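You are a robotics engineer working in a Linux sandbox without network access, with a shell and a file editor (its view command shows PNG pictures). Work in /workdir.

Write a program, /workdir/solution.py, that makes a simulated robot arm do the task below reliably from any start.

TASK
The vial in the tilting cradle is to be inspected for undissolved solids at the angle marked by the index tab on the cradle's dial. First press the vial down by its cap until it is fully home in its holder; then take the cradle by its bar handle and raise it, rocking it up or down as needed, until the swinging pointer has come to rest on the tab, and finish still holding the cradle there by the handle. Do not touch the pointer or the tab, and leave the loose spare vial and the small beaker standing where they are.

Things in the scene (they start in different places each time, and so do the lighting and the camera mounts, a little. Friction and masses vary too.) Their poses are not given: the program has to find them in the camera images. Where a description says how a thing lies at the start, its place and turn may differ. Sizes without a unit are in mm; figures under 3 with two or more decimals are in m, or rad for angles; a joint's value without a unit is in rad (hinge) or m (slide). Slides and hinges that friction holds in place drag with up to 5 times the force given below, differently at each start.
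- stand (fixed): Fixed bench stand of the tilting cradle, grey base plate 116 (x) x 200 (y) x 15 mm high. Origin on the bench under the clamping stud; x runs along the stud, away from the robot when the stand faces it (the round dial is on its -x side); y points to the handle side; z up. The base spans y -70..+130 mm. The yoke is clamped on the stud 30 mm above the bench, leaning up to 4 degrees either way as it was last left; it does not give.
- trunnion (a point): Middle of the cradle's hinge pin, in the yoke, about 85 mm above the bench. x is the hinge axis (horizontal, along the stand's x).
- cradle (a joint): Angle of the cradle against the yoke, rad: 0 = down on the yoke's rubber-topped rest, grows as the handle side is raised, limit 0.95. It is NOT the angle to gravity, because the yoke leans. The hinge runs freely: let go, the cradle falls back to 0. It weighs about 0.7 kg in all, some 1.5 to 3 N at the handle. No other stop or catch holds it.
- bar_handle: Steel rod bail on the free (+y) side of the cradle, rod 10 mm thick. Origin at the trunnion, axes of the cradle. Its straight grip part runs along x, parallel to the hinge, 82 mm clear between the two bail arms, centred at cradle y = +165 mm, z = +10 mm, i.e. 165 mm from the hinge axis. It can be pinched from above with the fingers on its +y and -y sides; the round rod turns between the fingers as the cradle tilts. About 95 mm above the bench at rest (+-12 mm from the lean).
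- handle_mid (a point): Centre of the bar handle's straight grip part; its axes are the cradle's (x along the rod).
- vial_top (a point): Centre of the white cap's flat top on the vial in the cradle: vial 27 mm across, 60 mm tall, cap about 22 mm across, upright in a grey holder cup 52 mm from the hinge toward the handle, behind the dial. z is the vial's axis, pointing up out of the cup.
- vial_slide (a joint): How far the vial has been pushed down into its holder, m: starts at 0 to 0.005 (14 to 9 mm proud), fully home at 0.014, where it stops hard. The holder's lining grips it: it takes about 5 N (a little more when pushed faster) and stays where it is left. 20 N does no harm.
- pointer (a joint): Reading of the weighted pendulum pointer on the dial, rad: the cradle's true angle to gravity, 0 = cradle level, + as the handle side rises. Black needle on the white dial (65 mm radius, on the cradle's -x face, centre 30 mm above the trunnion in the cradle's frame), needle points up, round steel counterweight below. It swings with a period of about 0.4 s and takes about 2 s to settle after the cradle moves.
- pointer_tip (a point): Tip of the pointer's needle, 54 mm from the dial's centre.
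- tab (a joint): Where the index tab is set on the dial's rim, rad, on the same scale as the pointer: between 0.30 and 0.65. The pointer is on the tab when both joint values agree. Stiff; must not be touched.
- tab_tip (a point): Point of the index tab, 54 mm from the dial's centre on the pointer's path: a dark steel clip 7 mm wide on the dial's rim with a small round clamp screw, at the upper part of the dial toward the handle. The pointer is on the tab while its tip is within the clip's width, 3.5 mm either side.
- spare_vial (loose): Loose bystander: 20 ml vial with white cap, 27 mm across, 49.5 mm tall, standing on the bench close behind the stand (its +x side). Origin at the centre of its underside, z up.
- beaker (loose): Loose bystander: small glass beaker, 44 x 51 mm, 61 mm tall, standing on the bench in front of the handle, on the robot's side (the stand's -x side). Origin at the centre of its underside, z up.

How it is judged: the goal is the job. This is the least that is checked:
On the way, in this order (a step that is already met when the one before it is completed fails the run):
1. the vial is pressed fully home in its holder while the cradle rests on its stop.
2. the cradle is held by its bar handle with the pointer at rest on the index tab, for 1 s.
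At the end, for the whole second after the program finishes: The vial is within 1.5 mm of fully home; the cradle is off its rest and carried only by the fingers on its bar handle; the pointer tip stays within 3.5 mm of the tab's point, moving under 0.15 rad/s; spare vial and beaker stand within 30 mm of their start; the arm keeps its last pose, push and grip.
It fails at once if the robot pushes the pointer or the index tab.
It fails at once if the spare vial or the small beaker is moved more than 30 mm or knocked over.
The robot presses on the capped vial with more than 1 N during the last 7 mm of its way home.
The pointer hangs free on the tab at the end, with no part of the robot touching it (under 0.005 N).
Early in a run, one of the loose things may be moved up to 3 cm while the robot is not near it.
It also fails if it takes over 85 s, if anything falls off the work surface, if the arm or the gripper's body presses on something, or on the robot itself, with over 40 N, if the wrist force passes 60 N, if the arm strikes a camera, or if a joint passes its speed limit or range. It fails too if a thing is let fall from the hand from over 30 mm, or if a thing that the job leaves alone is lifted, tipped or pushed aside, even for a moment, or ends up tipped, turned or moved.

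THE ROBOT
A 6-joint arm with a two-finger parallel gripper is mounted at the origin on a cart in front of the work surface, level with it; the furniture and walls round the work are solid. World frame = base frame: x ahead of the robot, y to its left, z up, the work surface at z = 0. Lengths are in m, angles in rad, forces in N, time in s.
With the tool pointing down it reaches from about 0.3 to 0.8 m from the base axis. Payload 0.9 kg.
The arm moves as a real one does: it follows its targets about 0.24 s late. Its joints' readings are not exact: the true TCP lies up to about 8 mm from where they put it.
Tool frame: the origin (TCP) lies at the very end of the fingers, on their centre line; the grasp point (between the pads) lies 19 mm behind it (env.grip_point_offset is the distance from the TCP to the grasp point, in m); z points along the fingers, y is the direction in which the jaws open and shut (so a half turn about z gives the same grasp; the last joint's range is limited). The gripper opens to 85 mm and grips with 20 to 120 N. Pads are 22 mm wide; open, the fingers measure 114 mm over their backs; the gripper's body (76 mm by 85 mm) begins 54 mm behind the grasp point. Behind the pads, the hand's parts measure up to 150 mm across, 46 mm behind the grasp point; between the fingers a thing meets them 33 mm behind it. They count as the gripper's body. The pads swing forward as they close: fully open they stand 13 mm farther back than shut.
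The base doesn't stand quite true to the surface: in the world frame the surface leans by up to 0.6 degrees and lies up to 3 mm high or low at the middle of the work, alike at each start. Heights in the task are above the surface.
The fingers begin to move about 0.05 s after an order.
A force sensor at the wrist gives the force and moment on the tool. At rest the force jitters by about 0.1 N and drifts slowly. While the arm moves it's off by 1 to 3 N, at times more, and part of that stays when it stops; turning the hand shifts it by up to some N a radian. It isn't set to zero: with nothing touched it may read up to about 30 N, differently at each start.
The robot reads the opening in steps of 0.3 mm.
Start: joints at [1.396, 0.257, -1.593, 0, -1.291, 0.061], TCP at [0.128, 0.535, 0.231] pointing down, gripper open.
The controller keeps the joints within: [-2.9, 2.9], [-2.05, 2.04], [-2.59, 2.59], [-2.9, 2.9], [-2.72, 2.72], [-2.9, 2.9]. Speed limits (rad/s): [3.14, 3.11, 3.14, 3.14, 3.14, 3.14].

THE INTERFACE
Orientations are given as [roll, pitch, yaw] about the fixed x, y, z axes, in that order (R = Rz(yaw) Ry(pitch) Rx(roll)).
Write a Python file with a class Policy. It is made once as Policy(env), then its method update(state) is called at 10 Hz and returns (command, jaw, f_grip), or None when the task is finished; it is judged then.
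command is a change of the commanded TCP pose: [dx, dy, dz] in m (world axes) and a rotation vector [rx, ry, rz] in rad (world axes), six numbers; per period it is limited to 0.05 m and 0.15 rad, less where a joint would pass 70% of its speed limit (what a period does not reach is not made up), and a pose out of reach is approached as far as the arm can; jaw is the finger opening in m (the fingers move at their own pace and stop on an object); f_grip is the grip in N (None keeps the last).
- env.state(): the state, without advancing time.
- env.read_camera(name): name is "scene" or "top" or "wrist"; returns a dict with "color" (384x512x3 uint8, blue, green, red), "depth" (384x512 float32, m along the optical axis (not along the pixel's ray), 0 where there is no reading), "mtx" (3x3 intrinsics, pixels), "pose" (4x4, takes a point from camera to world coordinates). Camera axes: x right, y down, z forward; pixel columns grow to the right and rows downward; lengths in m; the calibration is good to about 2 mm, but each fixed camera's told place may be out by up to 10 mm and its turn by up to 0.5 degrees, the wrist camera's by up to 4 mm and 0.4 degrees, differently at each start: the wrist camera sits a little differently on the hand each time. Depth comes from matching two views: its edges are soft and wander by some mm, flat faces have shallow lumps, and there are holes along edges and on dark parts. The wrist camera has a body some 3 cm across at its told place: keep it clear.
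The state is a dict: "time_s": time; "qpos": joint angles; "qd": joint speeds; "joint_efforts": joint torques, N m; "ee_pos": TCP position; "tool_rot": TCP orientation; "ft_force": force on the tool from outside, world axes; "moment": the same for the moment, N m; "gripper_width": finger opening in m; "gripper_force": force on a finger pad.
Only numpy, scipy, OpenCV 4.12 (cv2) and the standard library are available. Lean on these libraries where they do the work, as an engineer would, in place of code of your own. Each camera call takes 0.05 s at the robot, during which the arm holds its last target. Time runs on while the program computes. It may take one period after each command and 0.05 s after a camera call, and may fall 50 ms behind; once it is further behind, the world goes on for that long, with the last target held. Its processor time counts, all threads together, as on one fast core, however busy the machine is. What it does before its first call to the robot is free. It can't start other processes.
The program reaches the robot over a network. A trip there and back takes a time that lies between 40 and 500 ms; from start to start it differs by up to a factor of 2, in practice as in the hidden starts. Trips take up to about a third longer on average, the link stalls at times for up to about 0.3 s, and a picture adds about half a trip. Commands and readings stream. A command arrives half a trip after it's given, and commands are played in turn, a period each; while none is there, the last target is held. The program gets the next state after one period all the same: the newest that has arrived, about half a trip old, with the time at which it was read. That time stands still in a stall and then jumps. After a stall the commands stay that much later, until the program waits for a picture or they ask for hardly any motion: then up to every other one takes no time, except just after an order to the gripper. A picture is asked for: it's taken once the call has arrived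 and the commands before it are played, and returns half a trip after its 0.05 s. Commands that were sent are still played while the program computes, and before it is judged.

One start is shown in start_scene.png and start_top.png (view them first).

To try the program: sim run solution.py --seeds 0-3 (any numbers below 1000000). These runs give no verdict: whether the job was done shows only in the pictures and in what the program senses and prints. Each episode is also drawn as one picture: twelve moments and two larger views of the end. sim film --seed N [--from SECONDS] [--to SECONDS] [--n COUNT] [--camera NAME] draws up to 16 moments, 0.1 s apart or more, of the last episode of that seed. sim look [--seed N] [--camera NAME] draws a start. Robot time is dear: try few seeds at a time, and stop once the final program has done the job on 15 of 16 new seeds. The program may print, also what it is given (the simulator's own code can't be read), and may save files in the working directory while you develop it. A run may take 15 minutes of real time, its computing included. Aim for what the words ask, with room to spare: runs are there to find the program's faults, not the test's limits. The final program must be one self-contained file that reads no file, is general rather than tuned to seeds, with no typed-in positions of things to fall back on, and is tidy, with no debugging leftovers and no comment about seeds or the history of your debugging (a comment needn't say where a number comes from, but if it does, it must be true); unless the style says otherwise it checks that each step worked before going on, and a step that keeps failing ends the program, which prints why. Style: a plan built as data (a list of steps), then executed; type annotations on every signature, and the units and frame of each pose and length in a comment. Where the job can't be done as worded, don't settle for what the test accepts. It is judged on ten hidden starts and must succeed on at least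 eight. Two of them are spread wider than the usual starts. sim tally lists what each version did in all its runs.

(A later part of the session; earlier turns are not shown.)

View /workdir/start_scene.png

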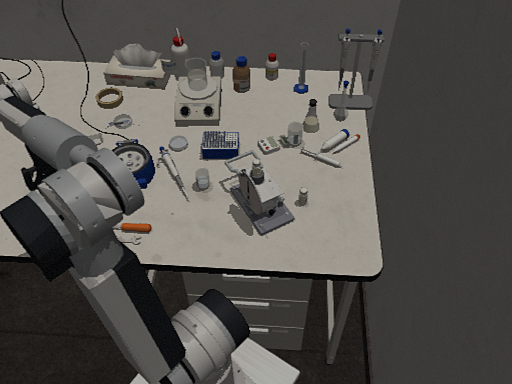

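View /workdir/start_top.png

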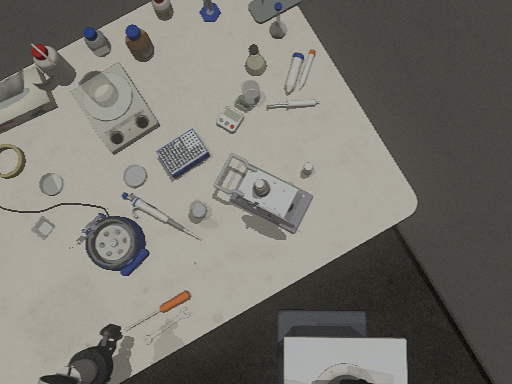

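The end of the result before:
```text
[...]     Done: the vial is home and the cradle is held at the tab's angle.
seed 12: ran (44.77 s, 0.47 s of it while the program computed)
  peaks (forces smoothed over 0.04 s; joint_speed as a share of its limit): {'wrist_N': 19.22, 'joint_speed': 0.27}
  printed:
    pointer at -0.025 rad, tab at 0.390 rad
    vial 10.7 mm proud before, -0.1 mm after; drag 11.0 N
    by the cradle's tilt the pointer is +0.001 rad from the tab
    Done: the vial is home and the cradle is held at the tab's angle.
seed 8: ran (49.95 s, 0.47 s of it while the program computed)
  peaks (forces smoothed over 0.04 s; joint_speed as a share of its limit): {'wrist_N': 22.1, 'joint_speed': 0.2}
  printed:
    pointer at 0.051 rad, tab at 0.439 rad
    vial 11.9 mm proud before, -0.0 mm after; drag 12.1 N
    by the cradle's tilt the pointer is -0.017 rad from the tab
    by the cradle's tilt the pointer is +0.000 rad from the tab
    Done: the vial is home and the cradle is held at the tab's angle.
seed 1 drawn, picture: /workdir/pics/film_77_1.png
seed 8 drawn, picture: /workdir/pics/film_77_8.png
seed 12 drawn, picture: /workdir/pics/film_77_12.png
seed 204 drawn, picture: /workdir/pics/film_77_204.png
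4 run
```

```bash
cd /workdir; sim run solution.py --seeds 300-315 > final.txt; grep -v drawn final.txt | sed "s/peaks (.*): //; /printed/d"; python3 - <<'E'
import cv2,glob,numpy as np
ims=[cv2.resize(cv2.imread(glob.glob(f'pics/film_*_{s}.png')[0])[675:],None,fx=.42,fy=.42,interpolation=cv2.INTER_AREA) for s in range(300,316)]
cv2.imwrite('z.png',np.vstack([np.hstack(ims[i:i+4]) for i in range(0,16,4)]))
E
```

View /workdir/pics/film_77_204.png

View /workdir/z.png

```text
seed 300: ran (48.4 s, 0.43 s of it while the program computed)
  {'wrist_N': 22.22, 'joint_speed': 0.23}
    pointer at 0.029 rad, tab at 0.591 rad
    vial 11.7 mm proud before, 0.1 mm after; drag 12.1 N
    by the cradle's tilt the pointer is -0.015 rad from the tab
    by the cradle's tilt the pointer is +0.000 rad from the tab
    Done: the vial is home and the cradle is held at the tab's angle.
seed 301: ran (47.68 s, 0.34 s of it while the program computed)
  {'wrist_N': 23.91, 'joint_speed': 0.27}
    pointer at 0.054 rad, tab at 0.564 rad
    vial 13.6 mm proud before, 0.0 mm after; drag 11.9 N
    by the cradle's tilt the pointer is -0.005 rad from the tab
    Done: the vial is home and the cradle is held at the tab's angle.
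seed 302: ran (43.78 s, 0.39 s of it while the program computed)
  {'wrist_N': 23.78, 'joint_speed': 0.25}
    pointer at -0.041 rad, tab at 0.398 rad
    vial 10.5 mm proud before, -0.1 mm after; drag 10.8 N
    by the cradle's tilt the pointer is -0.007 rad from the tab
    Done: the vial is home and the cradle is held at the tab's angle.
seed 303: ran (48.38 s, 0.53 s of it while the program computed)
  {'wrist_N': 24.12, 'joint_speed': 0.18}
    pointer at 0.044 rad, tab at 0.349 rad
    vial 12.0 mm proud before, -0.0 mm after; drag 12.1 N
    by the cradle's tilt the pointer is -0.018 rad from the tab
    by the cradle's tilt the pointer is +0.001 rad from the tab
    Done: the vial is home and the cradle is held at the tab's angle.
seed 304: ran (46.38 s, 0.42 s of it while the program computed)
  {'wrist_N': 19.66, 'joint_speed': 0.17}
    pointer at -0.036 rad, tab at 0.577 rad
    vial 13.3 mm proud before, 0.0 mm after; drag 10.4 N
    by the cradle's tilt the pointer is -0.008 rad from the tab
    Done: the vial is home and the cradle is held at the tab's angle.
seed 305: ran (41.48 s, 0.4 s of it while the program computed)
  {'wrist_N': 21.67, 'joint_speed': 0.18}
    pointer at -0.066 rad, tab at 0.525 rad
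    vial 9.4 mm proud before, 0.1 mm after; drag 11.9 N
    by the cradle's tilt the pointer is -0.008 rad from the tab
    Done: the vial is home and the cradle is held at the tab's angle.
seed 306: ran (48.1 s, 0.46 s of it while the program computed)
  {'wrist_N': 23.49, 'joint_speed': 0.2}
    pointer at 0.067 rad, tab at 0.605 rad
    vial 9.2 mm proud before, -0.0 mm after; drag 12.2 N
    by the cradle's tilt the pointer is -0.016 rad from the tab
    by the cradle's tilt the pointer is -0.000 rad from the tab
    Done: the vial is home and the cradle is held at the tab's angle.
seed 307: ran (43.7 s, 0.4 s of it while the program computed)
  {'wrist_N': 19.84, 'joint_speed': 0.26}
    pointer at -0.037 rad, tab at 0.348 rad
    vial 10.8 mm proud before, -0.1 mm after; drag 10.4 N
    by the cradle's tilt the pointer is -0.006 rad from the tab
    Done: the vial is home and the cradle is held at the tab's angle.
seed 308: ran (42.19 s, 0.44 s of it while the program computed)
  {'wrist_N': 22.47, 'joint_speed': 0.23}
    pointer at -0.029 rad, tab at 0.334 rad
    vial 9.7 mm proud before, 0.2 mm after; drag 12.1 N
    by the cradle's tilt the pointer is +0.002 rad from the tab
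    Done: the vial is home and the cradle is held at the tab's angle.
seed 309: ran (44.26 s, 0.33 s of it while the program computed)
  {'wrist_N': 22.22, 'joint_speed': 0.28}
    pointer at -0.032 rad, tab at 0.525 rad
    vial 11.3 mm proud before, 0.0 mm after; drag 12.0 N
    by the cradle's tilt the pointer is -0.004 rad from the tab
    Done: the vial is home and the cradle is held at the tab's angle.
seed 310: ran (48.75 s, 0.51 s of it while the program computed)
  {'wrist_N': 22.69, 'joint_speed': 0.19}
    pointer at -0.030 rad, tab at 0.390 rad
    vial 11.7 mm proud before, -0.2 mm after; drag 12.4 N
    by the cradle's tilt the pointer is -0.017 rad from the tab
    by the cradle's tilt the pointer is +0.000 rad from the tab
    Done: the vial is home and the cradle is held at the tab's angle.
seed 311: ran (42.03 s, 0.4 s of it while the program computed)
  {'wrist_N': 21.59, 'joint_speed': 0.22}
    pointer at -0.052 rad, tab at 0.583 rad
    vial 9.3 mm proud before, 0.2 mm after; drag 11.8 N
    by the cradle's tilt the pointer is -0.002 rad from the tab
    Done: the vial is home and the cradle is held at the tab's angle.
seed 312: ran (46.46 s, 0.28 s of it while the program computed)
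  {'wrist_N': 24.76, 'joint_speed': 0.22}
    pointer at 0.002 rad, tab at 0.388 rad
    vial 13.9 mm proud before, -0.1 mm after; drag 12.0 N
    by the cradle's tilt the pointer is -0.012 rad from the tab
    Done: the vial is home and the cradle is held at the tab's angle.
seed 313: ran (45.75 s, 0.44 s of it while the program computed)
  {'wrist_N': 22.57, 'joint_speed': 0.17}
    pointer at 0.016 rad, tab at 0.419 rad
    vial 13.5 mm proud before, -0.0 mm after; drag 12.2 N
    by the cradle's tilt the pointer is +0.003 rad from the tab
    Done: the vial is home and the cradle is held at the tab's angle.
seed 314: ran (52.36 s, 0.39 s of it while the program computed)
  {'wrist_N': 16.94, 'joint_speed': 0.19}
    pointer at -0.053 rad, tab at 0.401 rad
    vial 12.7 mm proud before, -0.0 mm after; drag 7.1 N
    by the cradle's tilt the pointer is -0.012 rad from the tab
    by the cradle's tilt the pointer is +0.000 rad from the tab
    Done: the vial is home and the cradle is held at the tab's angle.
seed 315: ran (49.43 s, 0.37 s of it while the program computed)
  {'wrist_N': 24.8, 'joint_speed': 0.31}
    pointer at 0.065 rad, tab at 0.552 rad
    vial 13.6 mm proud before, 0.0 mm after; drag 12.0 N
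    by the cradle's tilt the pointer is -0.023 rad from the tab
    by the cradle's tilt the pointer is +0.000 rad from the tab
    Done: the vial is home and the cradle is held at the tab's angle.
16 run
```

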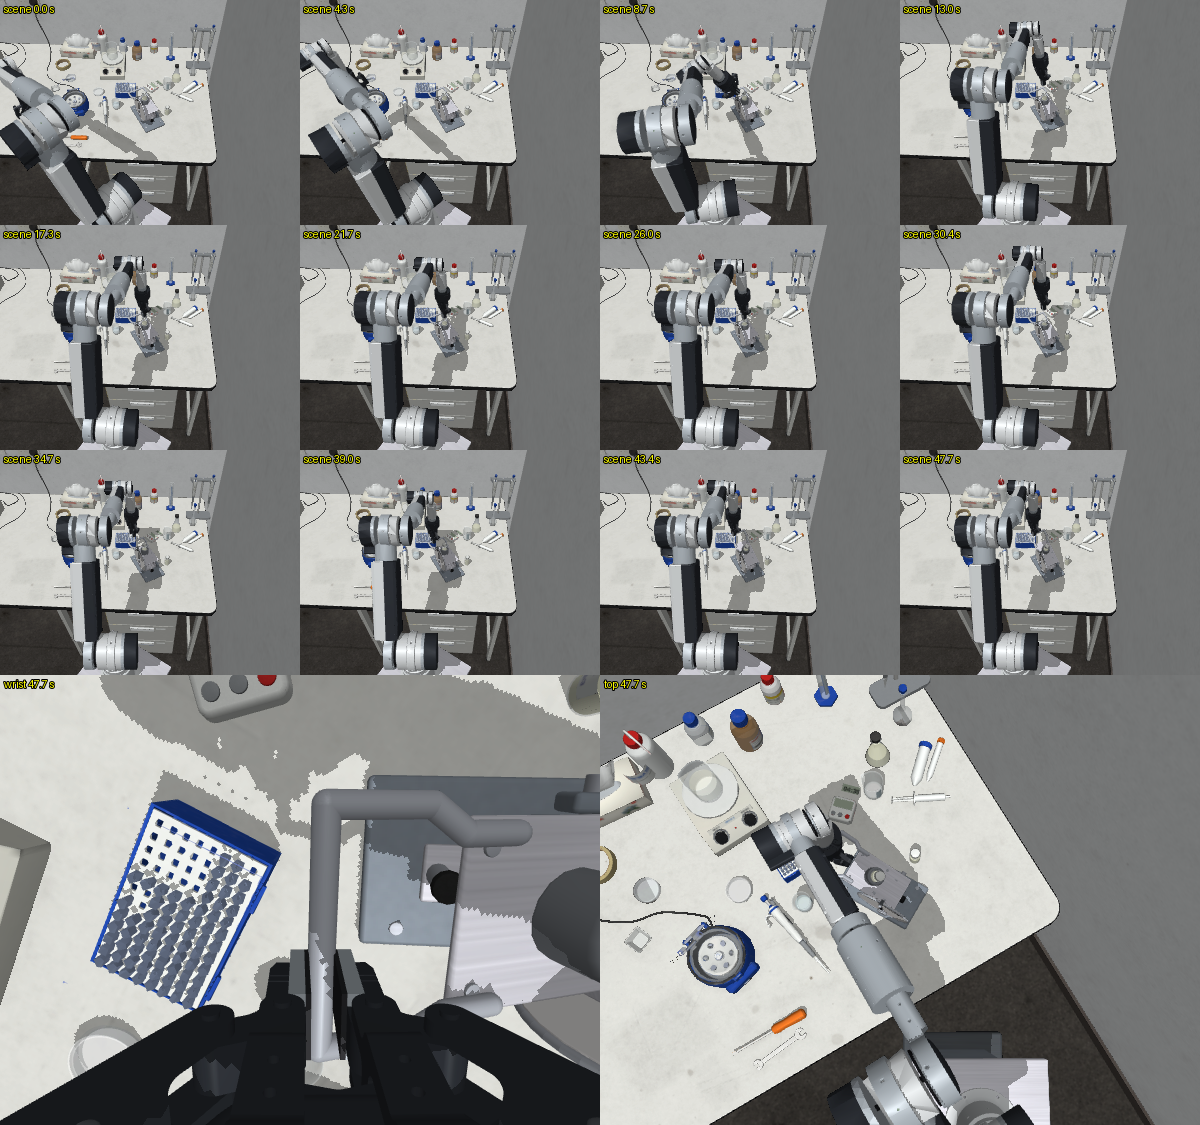

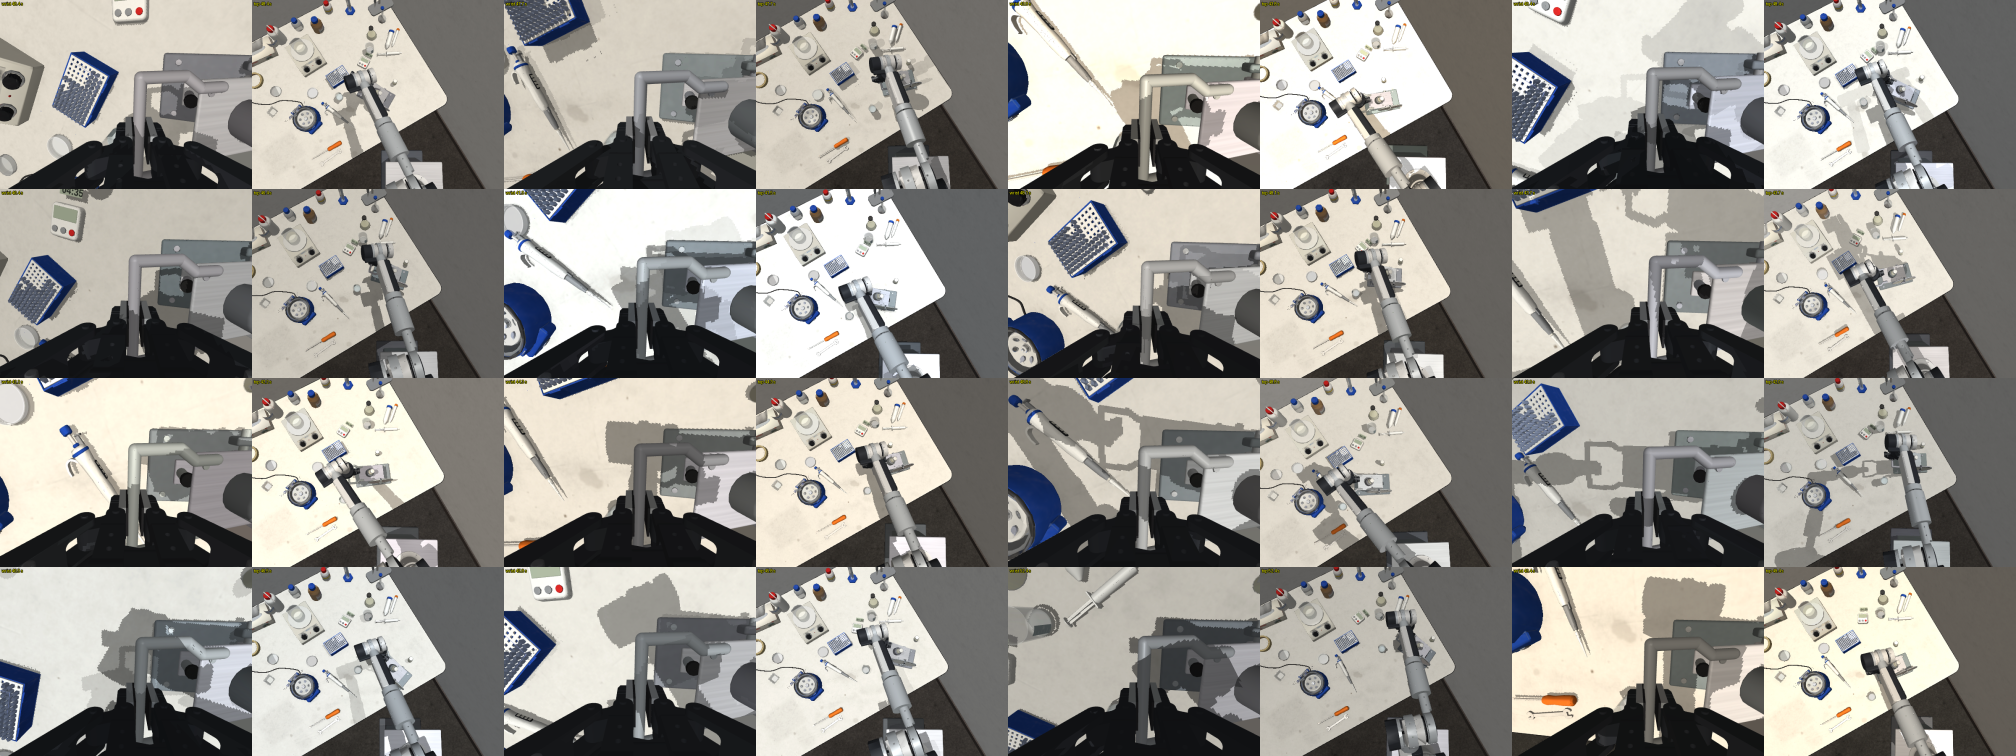

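```bash
cd /workdir; sed -n '/^# -* the task/,$p' solution.py; python3 - <<'E'
import ast
t=ast.parse(open('solution.py').read())
print([f.name for f in ast.walk(t) if isinstance(f,ast.FunctionDef) and (f.returns is None or any(a.annotation is None and a.arg!='self' for a in f.args.args))])
n=[x.id for x in ast.walk(t) if isinstance(x,ast.Name)];print([k for k in set(n) if k.isupper() and n.count(k)<2])
E
grep -n -i 'seed\|open(' solution.py; sim tally
```

```text
# ---------------------------------------------------------------- the task

@dataclass(frozen=True)
class Step:
    """One item of the plan. Its action checks its own result and raises StepFailed if that is bad."""
    name: str
    action: Callable[[], Motion]
    tries: int


@dataclass(frozen=True)
class Grasp:
    """A way to take the handle, in the cradle frame."""
    depth: float  # m that the fingertips reach past the bar's axis
    lean: float  # rad that the hand leans outward from z
    shift: float  # m along the bar from its middle


GRASPS = [Grasp(*choice) for choice in  # best first
          product((0.014, 0.009), (GRASP_LEAN, 0.2, 0.1, 0.0, -0.1), (0.0, 0.016, -0.016))]


class Policy:
    def __init__(self, env: Any) -> None:
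        self.env = env
        self.arm = Arm(env.state())
        self.view_shifts = cycle((0.025, 0.0, 0.05))  # m along the cradle's y, one per look at the dial
        self.margins = cycle((0.006, 0.015, 0.04))  # m to the clutter, one per try at the handle
        self.camera_error = np.zeros(3)  # m, tool frame
        self.cradle = np.eye(4)  # pose of the cradle on its rest, world frame
        self.rise = 0.0  # rad from the rest to where the pointer is on the tab
        self.lift = 0.0  # rad by which the hand has been swung about the hinge
        self.grasp = GRASPS[0]
        self.drag = 0.0  # N that it takes to slide the vial
        self.free_force = np.zeros(3)  # N, world axes: the reading just before the grip
        plan = [
            Step("find the cradle", self.locate, 3),
            Step("calibrate the wrist camera", self.calibrate, 3),
            Step("rise clear of the bench", self.climb, 1),
            Step("read the dial", self.read_dial, 3),
            Step("press the vial home", self.press_vial, 3),
            Step("grip the handle", self.grip_handle, 3),
            Step("raise the cradle", self.raise_cradle, 1),
            Step("bring the pointer to rest on the tab", self.trim, 2),
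        ]
        self.commands = self.execute(plan)

    def update(self, state: State) -> Optional[tuple[Array, float, float]]:
        self.arm.state = state
        command = next(self.commands, None)
        return None if command is None else (command, self.arm.jaw, GRIP_FORCE)

    def execute(self, plan: list[Step]) -> Motion:
        for step in plan:
            for attempt in range(1, step.tries + 1):
                try:
                    yield from step.action()
                    break
                except StepFailed as failure:
                    print(f"{step.name}, try {attempt} of {step.tries}: {failure}")
                except ArmStuck as failure:
                    print(f"Giving up: could not {step.name}: {failure}.")
                    return
            else:
                print(f"Giving up: could not {step.name}.")
                return
        print("Done: the vial is home and the cradle is held at the tab's angle.")

    def wrist_picture(self) -> Picture:
        """A wrist picture whose pose (world frame) is corrected for the camera's mounting."""
        picture = dict(self.env.read_camera("wrist"))
        picture["pose"] = pose(-self.arm.target[:3, :3] @ self.camera_error) @ picture["pose"]
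        return picture

    def look_at_rest(self, slack: float, needs: Sequence[str]) -> Picture:
        """Take a wrist picture and refit the resting cradle, whose pose may be out by slack (m)."""
        picture = self.wrist_picture()
        cradle = fit_cradle(picture, self.cradle, slack, needs)
        require(abs(tilt(cradle)) < 0.11 and abs(cradle[2, 0]) < 0.05, "the cradle is not on its rest")
        self.cradle = cradle
        return picture

    def locate(self) -> Motion:
        yield from self.arm.wait(PERIOD)
        self.cradle = find_cradle(self.env.read_camera("top"))

    def calibrate(self) -> Motion:
        yield from self.arm.wait(PERIOD)
        self.camera_error = camera_offset(self.env.read_camera("wrist"), self.arm.measured())

    def climb(self) -> Motion:
        yield from self.arm.move(pose((0.0, 0.0, 0.09)) @ self.arm.target)

    def dial_view(self, shift: float) -> Array:
        """Tool pose (world frame) for looking down at the dial's face, shift (m) toward the handle."""
        stand = stand_pose(self.cradle)
        skew = np.arctan2(stand[1, 3], stand[0, 3]) - heading(stand)  # rad from the hinge to the arm's reach
        # Rolling the hand brings the camera to the near side, as far as the last joint has room.
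        roll = np.radians(120.0) + min(0.0, skew + 0.1)
        hand = turn("z", 0.3 * skew) @ turn("y", np.radians(-30.0)) @ turn("z", roll) @ turn("x", np.pi)
        aim = (DIAL_FRONT_X, shift, TRUNNION_HEIGHT + DIAL_Z + 0.02)  # m, stand frame
        return stand @ pose(aim) @ hand @ pose(-DIAL_IN_TOOL)

    def read_dial(self) -> Motion:
        yield from self.arm.move(self.dial_view(next(self.view_shifts)))
        picture = self.look_at_rest(0.02, ("dial", "platform", "vial"))
        pointer, pivot_y = needle_line(picture, self.cradle)
        tab = tab_angle(picture, self.cradle, pivot_y)
        require(abs(pointer - tilt(self.cradle)) < 0.04, "the needle does not hang plumb")
        require(0.27 < tab < 0.68, f"a tab at {tab:.2f} rad is off its scale")
        self.rise = tab - pointer
        print(f"pointer at {pointer:.3f} rad, tab at {tab:.3f} rad")

    def over_vial(self, z: float) -> Array:
        """Tool pose (world frame) on the vial's axis at height z (m, cradle frame)."""
        return self.cradle @ pointing_down((0.0, VIAL_Y, z))

    def inspect_vial(self) -> Motion:
        """Look from above; the result is how far the vial stands proud of home (m)."""
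        yield from self.arm.move(self.over_vial(0.14))
        picture = self.look_at_rest(0.01, ("platform", "bar", "vial"))
        return cap_height(picture, self.cradle) - CAP_HOME_Z

    def push_to_stop(self, z: float) -> Motion:
        """Creep down the vial's axis from z (m, cradle frame) until the force climbs past the drag.

        The result is the height (m, cradle frame) at which the tool came to a stand.
        """
        arm = self.arm
        zero = yield from arm.mean_force(0.3)
        history: list[tuple[float, float]] = []  # height (m, cradle frame), force (N)
        while z > CAP_HOME_Z - 0.013:
            z -= PRESS_SPEED * PERIOD
            yield from arm.step(self.over_vial(z))
            force = (arm.state["ft_force"] - zero) @ self.cradle[:3, 2]
            height = transform(np.linalg.inv(self.cradle), arm.state["ee_pos"])[2]
            history.append((height, force))
            # A force that was followed by further travel was drag and not the stop.
            self.drag = max([self.drag] + [f for h, f in history if h > height + 0.001])
            has_slid = self.drag > 2.5 and height < CAP_HOME_Z + 0.007
            if force > MAX_PRESS_FORCE or (has_slid and force > self.drag + SEATING_FORCE):
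                break
        yield from arm.wait(0.2)
        return height

    def press_vial(self) -> Motion:
        self.arm.jaw = PRESS_JAW
        proud = yield from self.inspect_vial()
        yield from self.arm.set_jaw(PRESS_JAW)
        z = CAP_HOME_Z + proud + 0.007  # m, cradle frame
        yield from self.arm.move(self.over_vial(z), 0.08)
        stop = yield from self.push_to_stop(z)
        left = yield from self.inspect_vial()
        print(f"vial {proud * 1e3:.1f} mm proud before, {left * 1e3:.1f} mm after; drag {self.drag:.1f} N")
        self.drag += SEATING_FORCE  # a further try pushes harder
        require(left < HOME_TOLERANCE, "the vial is not home")
        # Where the stop was felt, against where it was seen, gives the camera's error along the fingers.
        self.camera_error[2] = np.clip(stop - CAP_HOME_Z, -0.006, 0.006)
        self.cradle = self.cradle @ pose((0.0, 0.0, self.camera_error[2]))

    def holding(self) -> bool:
        """Whether the fingers are squeezing something as thick as the bar."""
        state = self.arm.state
        return abs(state["gripper_width"] - 2 * ROD_RADIUS) < 0.003 and state["gripper_force"] > 5.0

    def on_handle(self, grasp: Grasp, lift: float = 0.0) -> Array:
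        """Tool pose (world frame) that holds the handle with the cradle lift (rad) off its rest.

        The hand leans outward, so that the wrist camera sees the cradle. If it had to start with
        less lean, the bar turns between the pads until the rest is made up.
        """
        lean = min(GRASP_LEAN, grasp.lean + lift)
        return (self.cradle @ turn("x", lift) @ pose(HANDLE) @ turn("x", -lean)
                @ pointing_down((grasp.shift, 0.0, -grasp.depth)))

    def standoff(self, grasp: Grasp) -> Array:
        """Tool pose (world frame) from which the hand goes straight in to the resting handle."""
        return self.on_handle(grasp) @ pose((0.0, 0.0, -0.055))

    def clutter(self, picture: Picture) -> Array:
        """Points (m, stand frame) of things that stand on the bench beyond the handle."""
        points = transform(np.linalg.inv(stand_pose(self.cradle)), cloud(picture))
        _, y, z = points.T
        return points[(y > HANDLE[1] + 0.009) & (y < HANDLE[1] + 0.07) & (z > 0.03) & (z < 0.095)]

    def choose_grasp(self, clutter: Array, margin: float) -> Grasp:
        """The first grasp within reach whose outer finger stays margin (m) from the clutter."""
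        reachable = [grasp for grasp in GRASPS
                     if np.linalg.norm(transform(self.standoff(grasp), WRIST) - SHOULDER) < WRIST_REACH]
        require(len(reachable) > 0, "the handle is out of reach")
        to_stand = np.linalg.inv(stand_pose(self.cradle))
        # The outer fingertip of each grasp: m, stand frame.
        tips = [transform(to_stand @ self.on_handle(grasp), OUTER_TIP) for grasp in reachable]
        for grasp, (x, y, z) in zip(reachable, tips):
            y += max(0.0, (LID_HEIGHT - z) * np.tan(grasp.lean - tilt(self.cradle)))  # on its way in
            below = (np.abs(clutter[:, 0] - x) < PAD_HALF_WIDTH + margin) & (clutter[:, 1] < y + margin)
            if z > LID_HEIGHT or below.sum() < 25:
                return grasp
        return reachable[int(np.argmax([tip[2] for tip in tips]))]

    def grip_handle(self) -> Motion:
        arm = self.arm
        yield from arm.set_jaw(APPROACH_JAW)
        first_choice = self.choose_grasp(np.empty((0, 3)), 0.0)
        yield from arm.move(self.standoff(first_choice))
        picture = self.look_at_rest(0.008, ("platform", "bar", "vial"))
        self.grasp = self.choose_grasp(self.clutter(picture), next(self.margins))
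        if self.grasp != first_choice:
            print(f"clutter by the handle: taking it with {self.grasp}")
            yield from arm.move(self.standoff(self.grasp))
        yield from arm.move(self.on_handle(self.grasp), 0.04)
        self.free_force = yield from arm.mean_force(0.3)
        arm.jaw = 0.0
        yield from arm.wait_for(self.holding, 3.0)
        yield from arm.wait(0.4)
        require(self.holding(), "the bar is not between the pads")

    def swing(self, lift: float) -> Motion:
        """Carry the handle round the hinge to lift (rad from the rest), then let the pointer settle."""
        start, self.lift = self.lift, lift
        duration = 1.0 + abs(lift - start) / SWING_SPEED
        yield from self.arm.follow(lambda u: self.on_handle(self.grasp, start + u * (lift - start)),
                                   duration)
        yield from self.arm.wait(POINTER_SETTLING)
        require(self.holding(), "the bar has slipped from the pads")
        load = np.linalg.norm(self.arm.state["ft_force"] - self.free_force)
        require(load < MAX_HOLD_FORCE, f"the hand strains against the hinge with {load:.0f} N")

    def raise_cradle(self) -> Motion:
        yield from self.swing(self.rise)

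    def pointer_error(self) -> float:
        """Angle (rad) by which the pointer is past the tab.

        The dial faces away from the camera now, but its pointer hangs plumb, so its reading has
        changed by just as much as the cradle is seen to have turned.
        """
        expected = self.cradle @ turn("x", self.lift)  # cradle pose, world frame
        held = fit_cradle(self.wrist_picture(), expected, 0.01, ("platform", "bail"))
        return tilt(held) - tilt(self.cradle) - self.rise

    def trim(self) -> Motion:
        for _ in range(3):
            error = self.pointer_error()
            print(f"by the cradle's tilt the pointer is {error:+.3f} rad from the tab")
            if abs(error) < AIM_TOLERANCE:
                yield from self.arm.wait(1.5)
                require(self.holding(), "the bar has slipped from the pads")
                return
            yield from self.swing(self.lift - float(np.clip(error, -0.08, 0.08)))
        raise StepFailed("the pointer does not come to the tab")
[]
[]
versions 1-2: 7 runs
version 3, dump.py: 12 runs, on seeds 6-17; peak wrist force 0 N, highest fall 0 mm, largest shift of a thing to be left alone 0 mm
version 4, dev.py: 2 runs, on seeds 0-1; peak wrist force 33 N, highest fall 0 mm, largest shift of a thing to be left alone 0 mm
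version 5, dev.py: 2 runs, on seeds 2-3; peak wrist force 22 N, highest fall 0 mm, largest shift of a thing to be left alone 0 mm
version 6, dev.py: 8 runs, on seeds 6-13; peak wrist force 25 N, highest fall 0 mm, largest shift of a thing to be left alone 0 mm
version 7, exp.py: 2 runs, on seeds 8-9; peak wrist force 17 N, highest fall 0 mm, largest shift of a thing to be left alone 0 mm
version 8, exp.py: 1 runs, on seeds 9; peak wrist force 61 N, highest fall 0 mm, largest shift of a thing to be left alone 0 mm
version 9, exp.py: 2 runs, on seeds 9-10; peak wrist force 22 N, highest fall 0 mm, largest shift of a thing to be left alone 0 mm
version 10, solution.py: 16 runs, on seeds 100-115; peak wrist force 35 N, highest fall 0 mm, largest shift of a thing to be left alone 0 mm
version 11, dev.py: 2 runs, on seeds 111,115; peak wrist force 34 N, highest fall 0 mm, largest shift of a thing to be left alone 0 mm
version 12, solution.py: 18 runs, on seeds 111,115,200-215; peak wrist force 60 N, highest fall 0 mm, largest shift of a thing to be left alone 0 mm
version 13, dev.py: 1 runs, on seeds 204; peak wrist force 42 N, highest fall 0 mm, largest shift of a thing to be left alone 0 mm
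version 14, solution.py as it stands: 20 runs, on seeds 1,8,12,204,300-315; peak wrist force 25 N, highest fall 0 mm, largest shift of a thing to be left alone 0 mm
```

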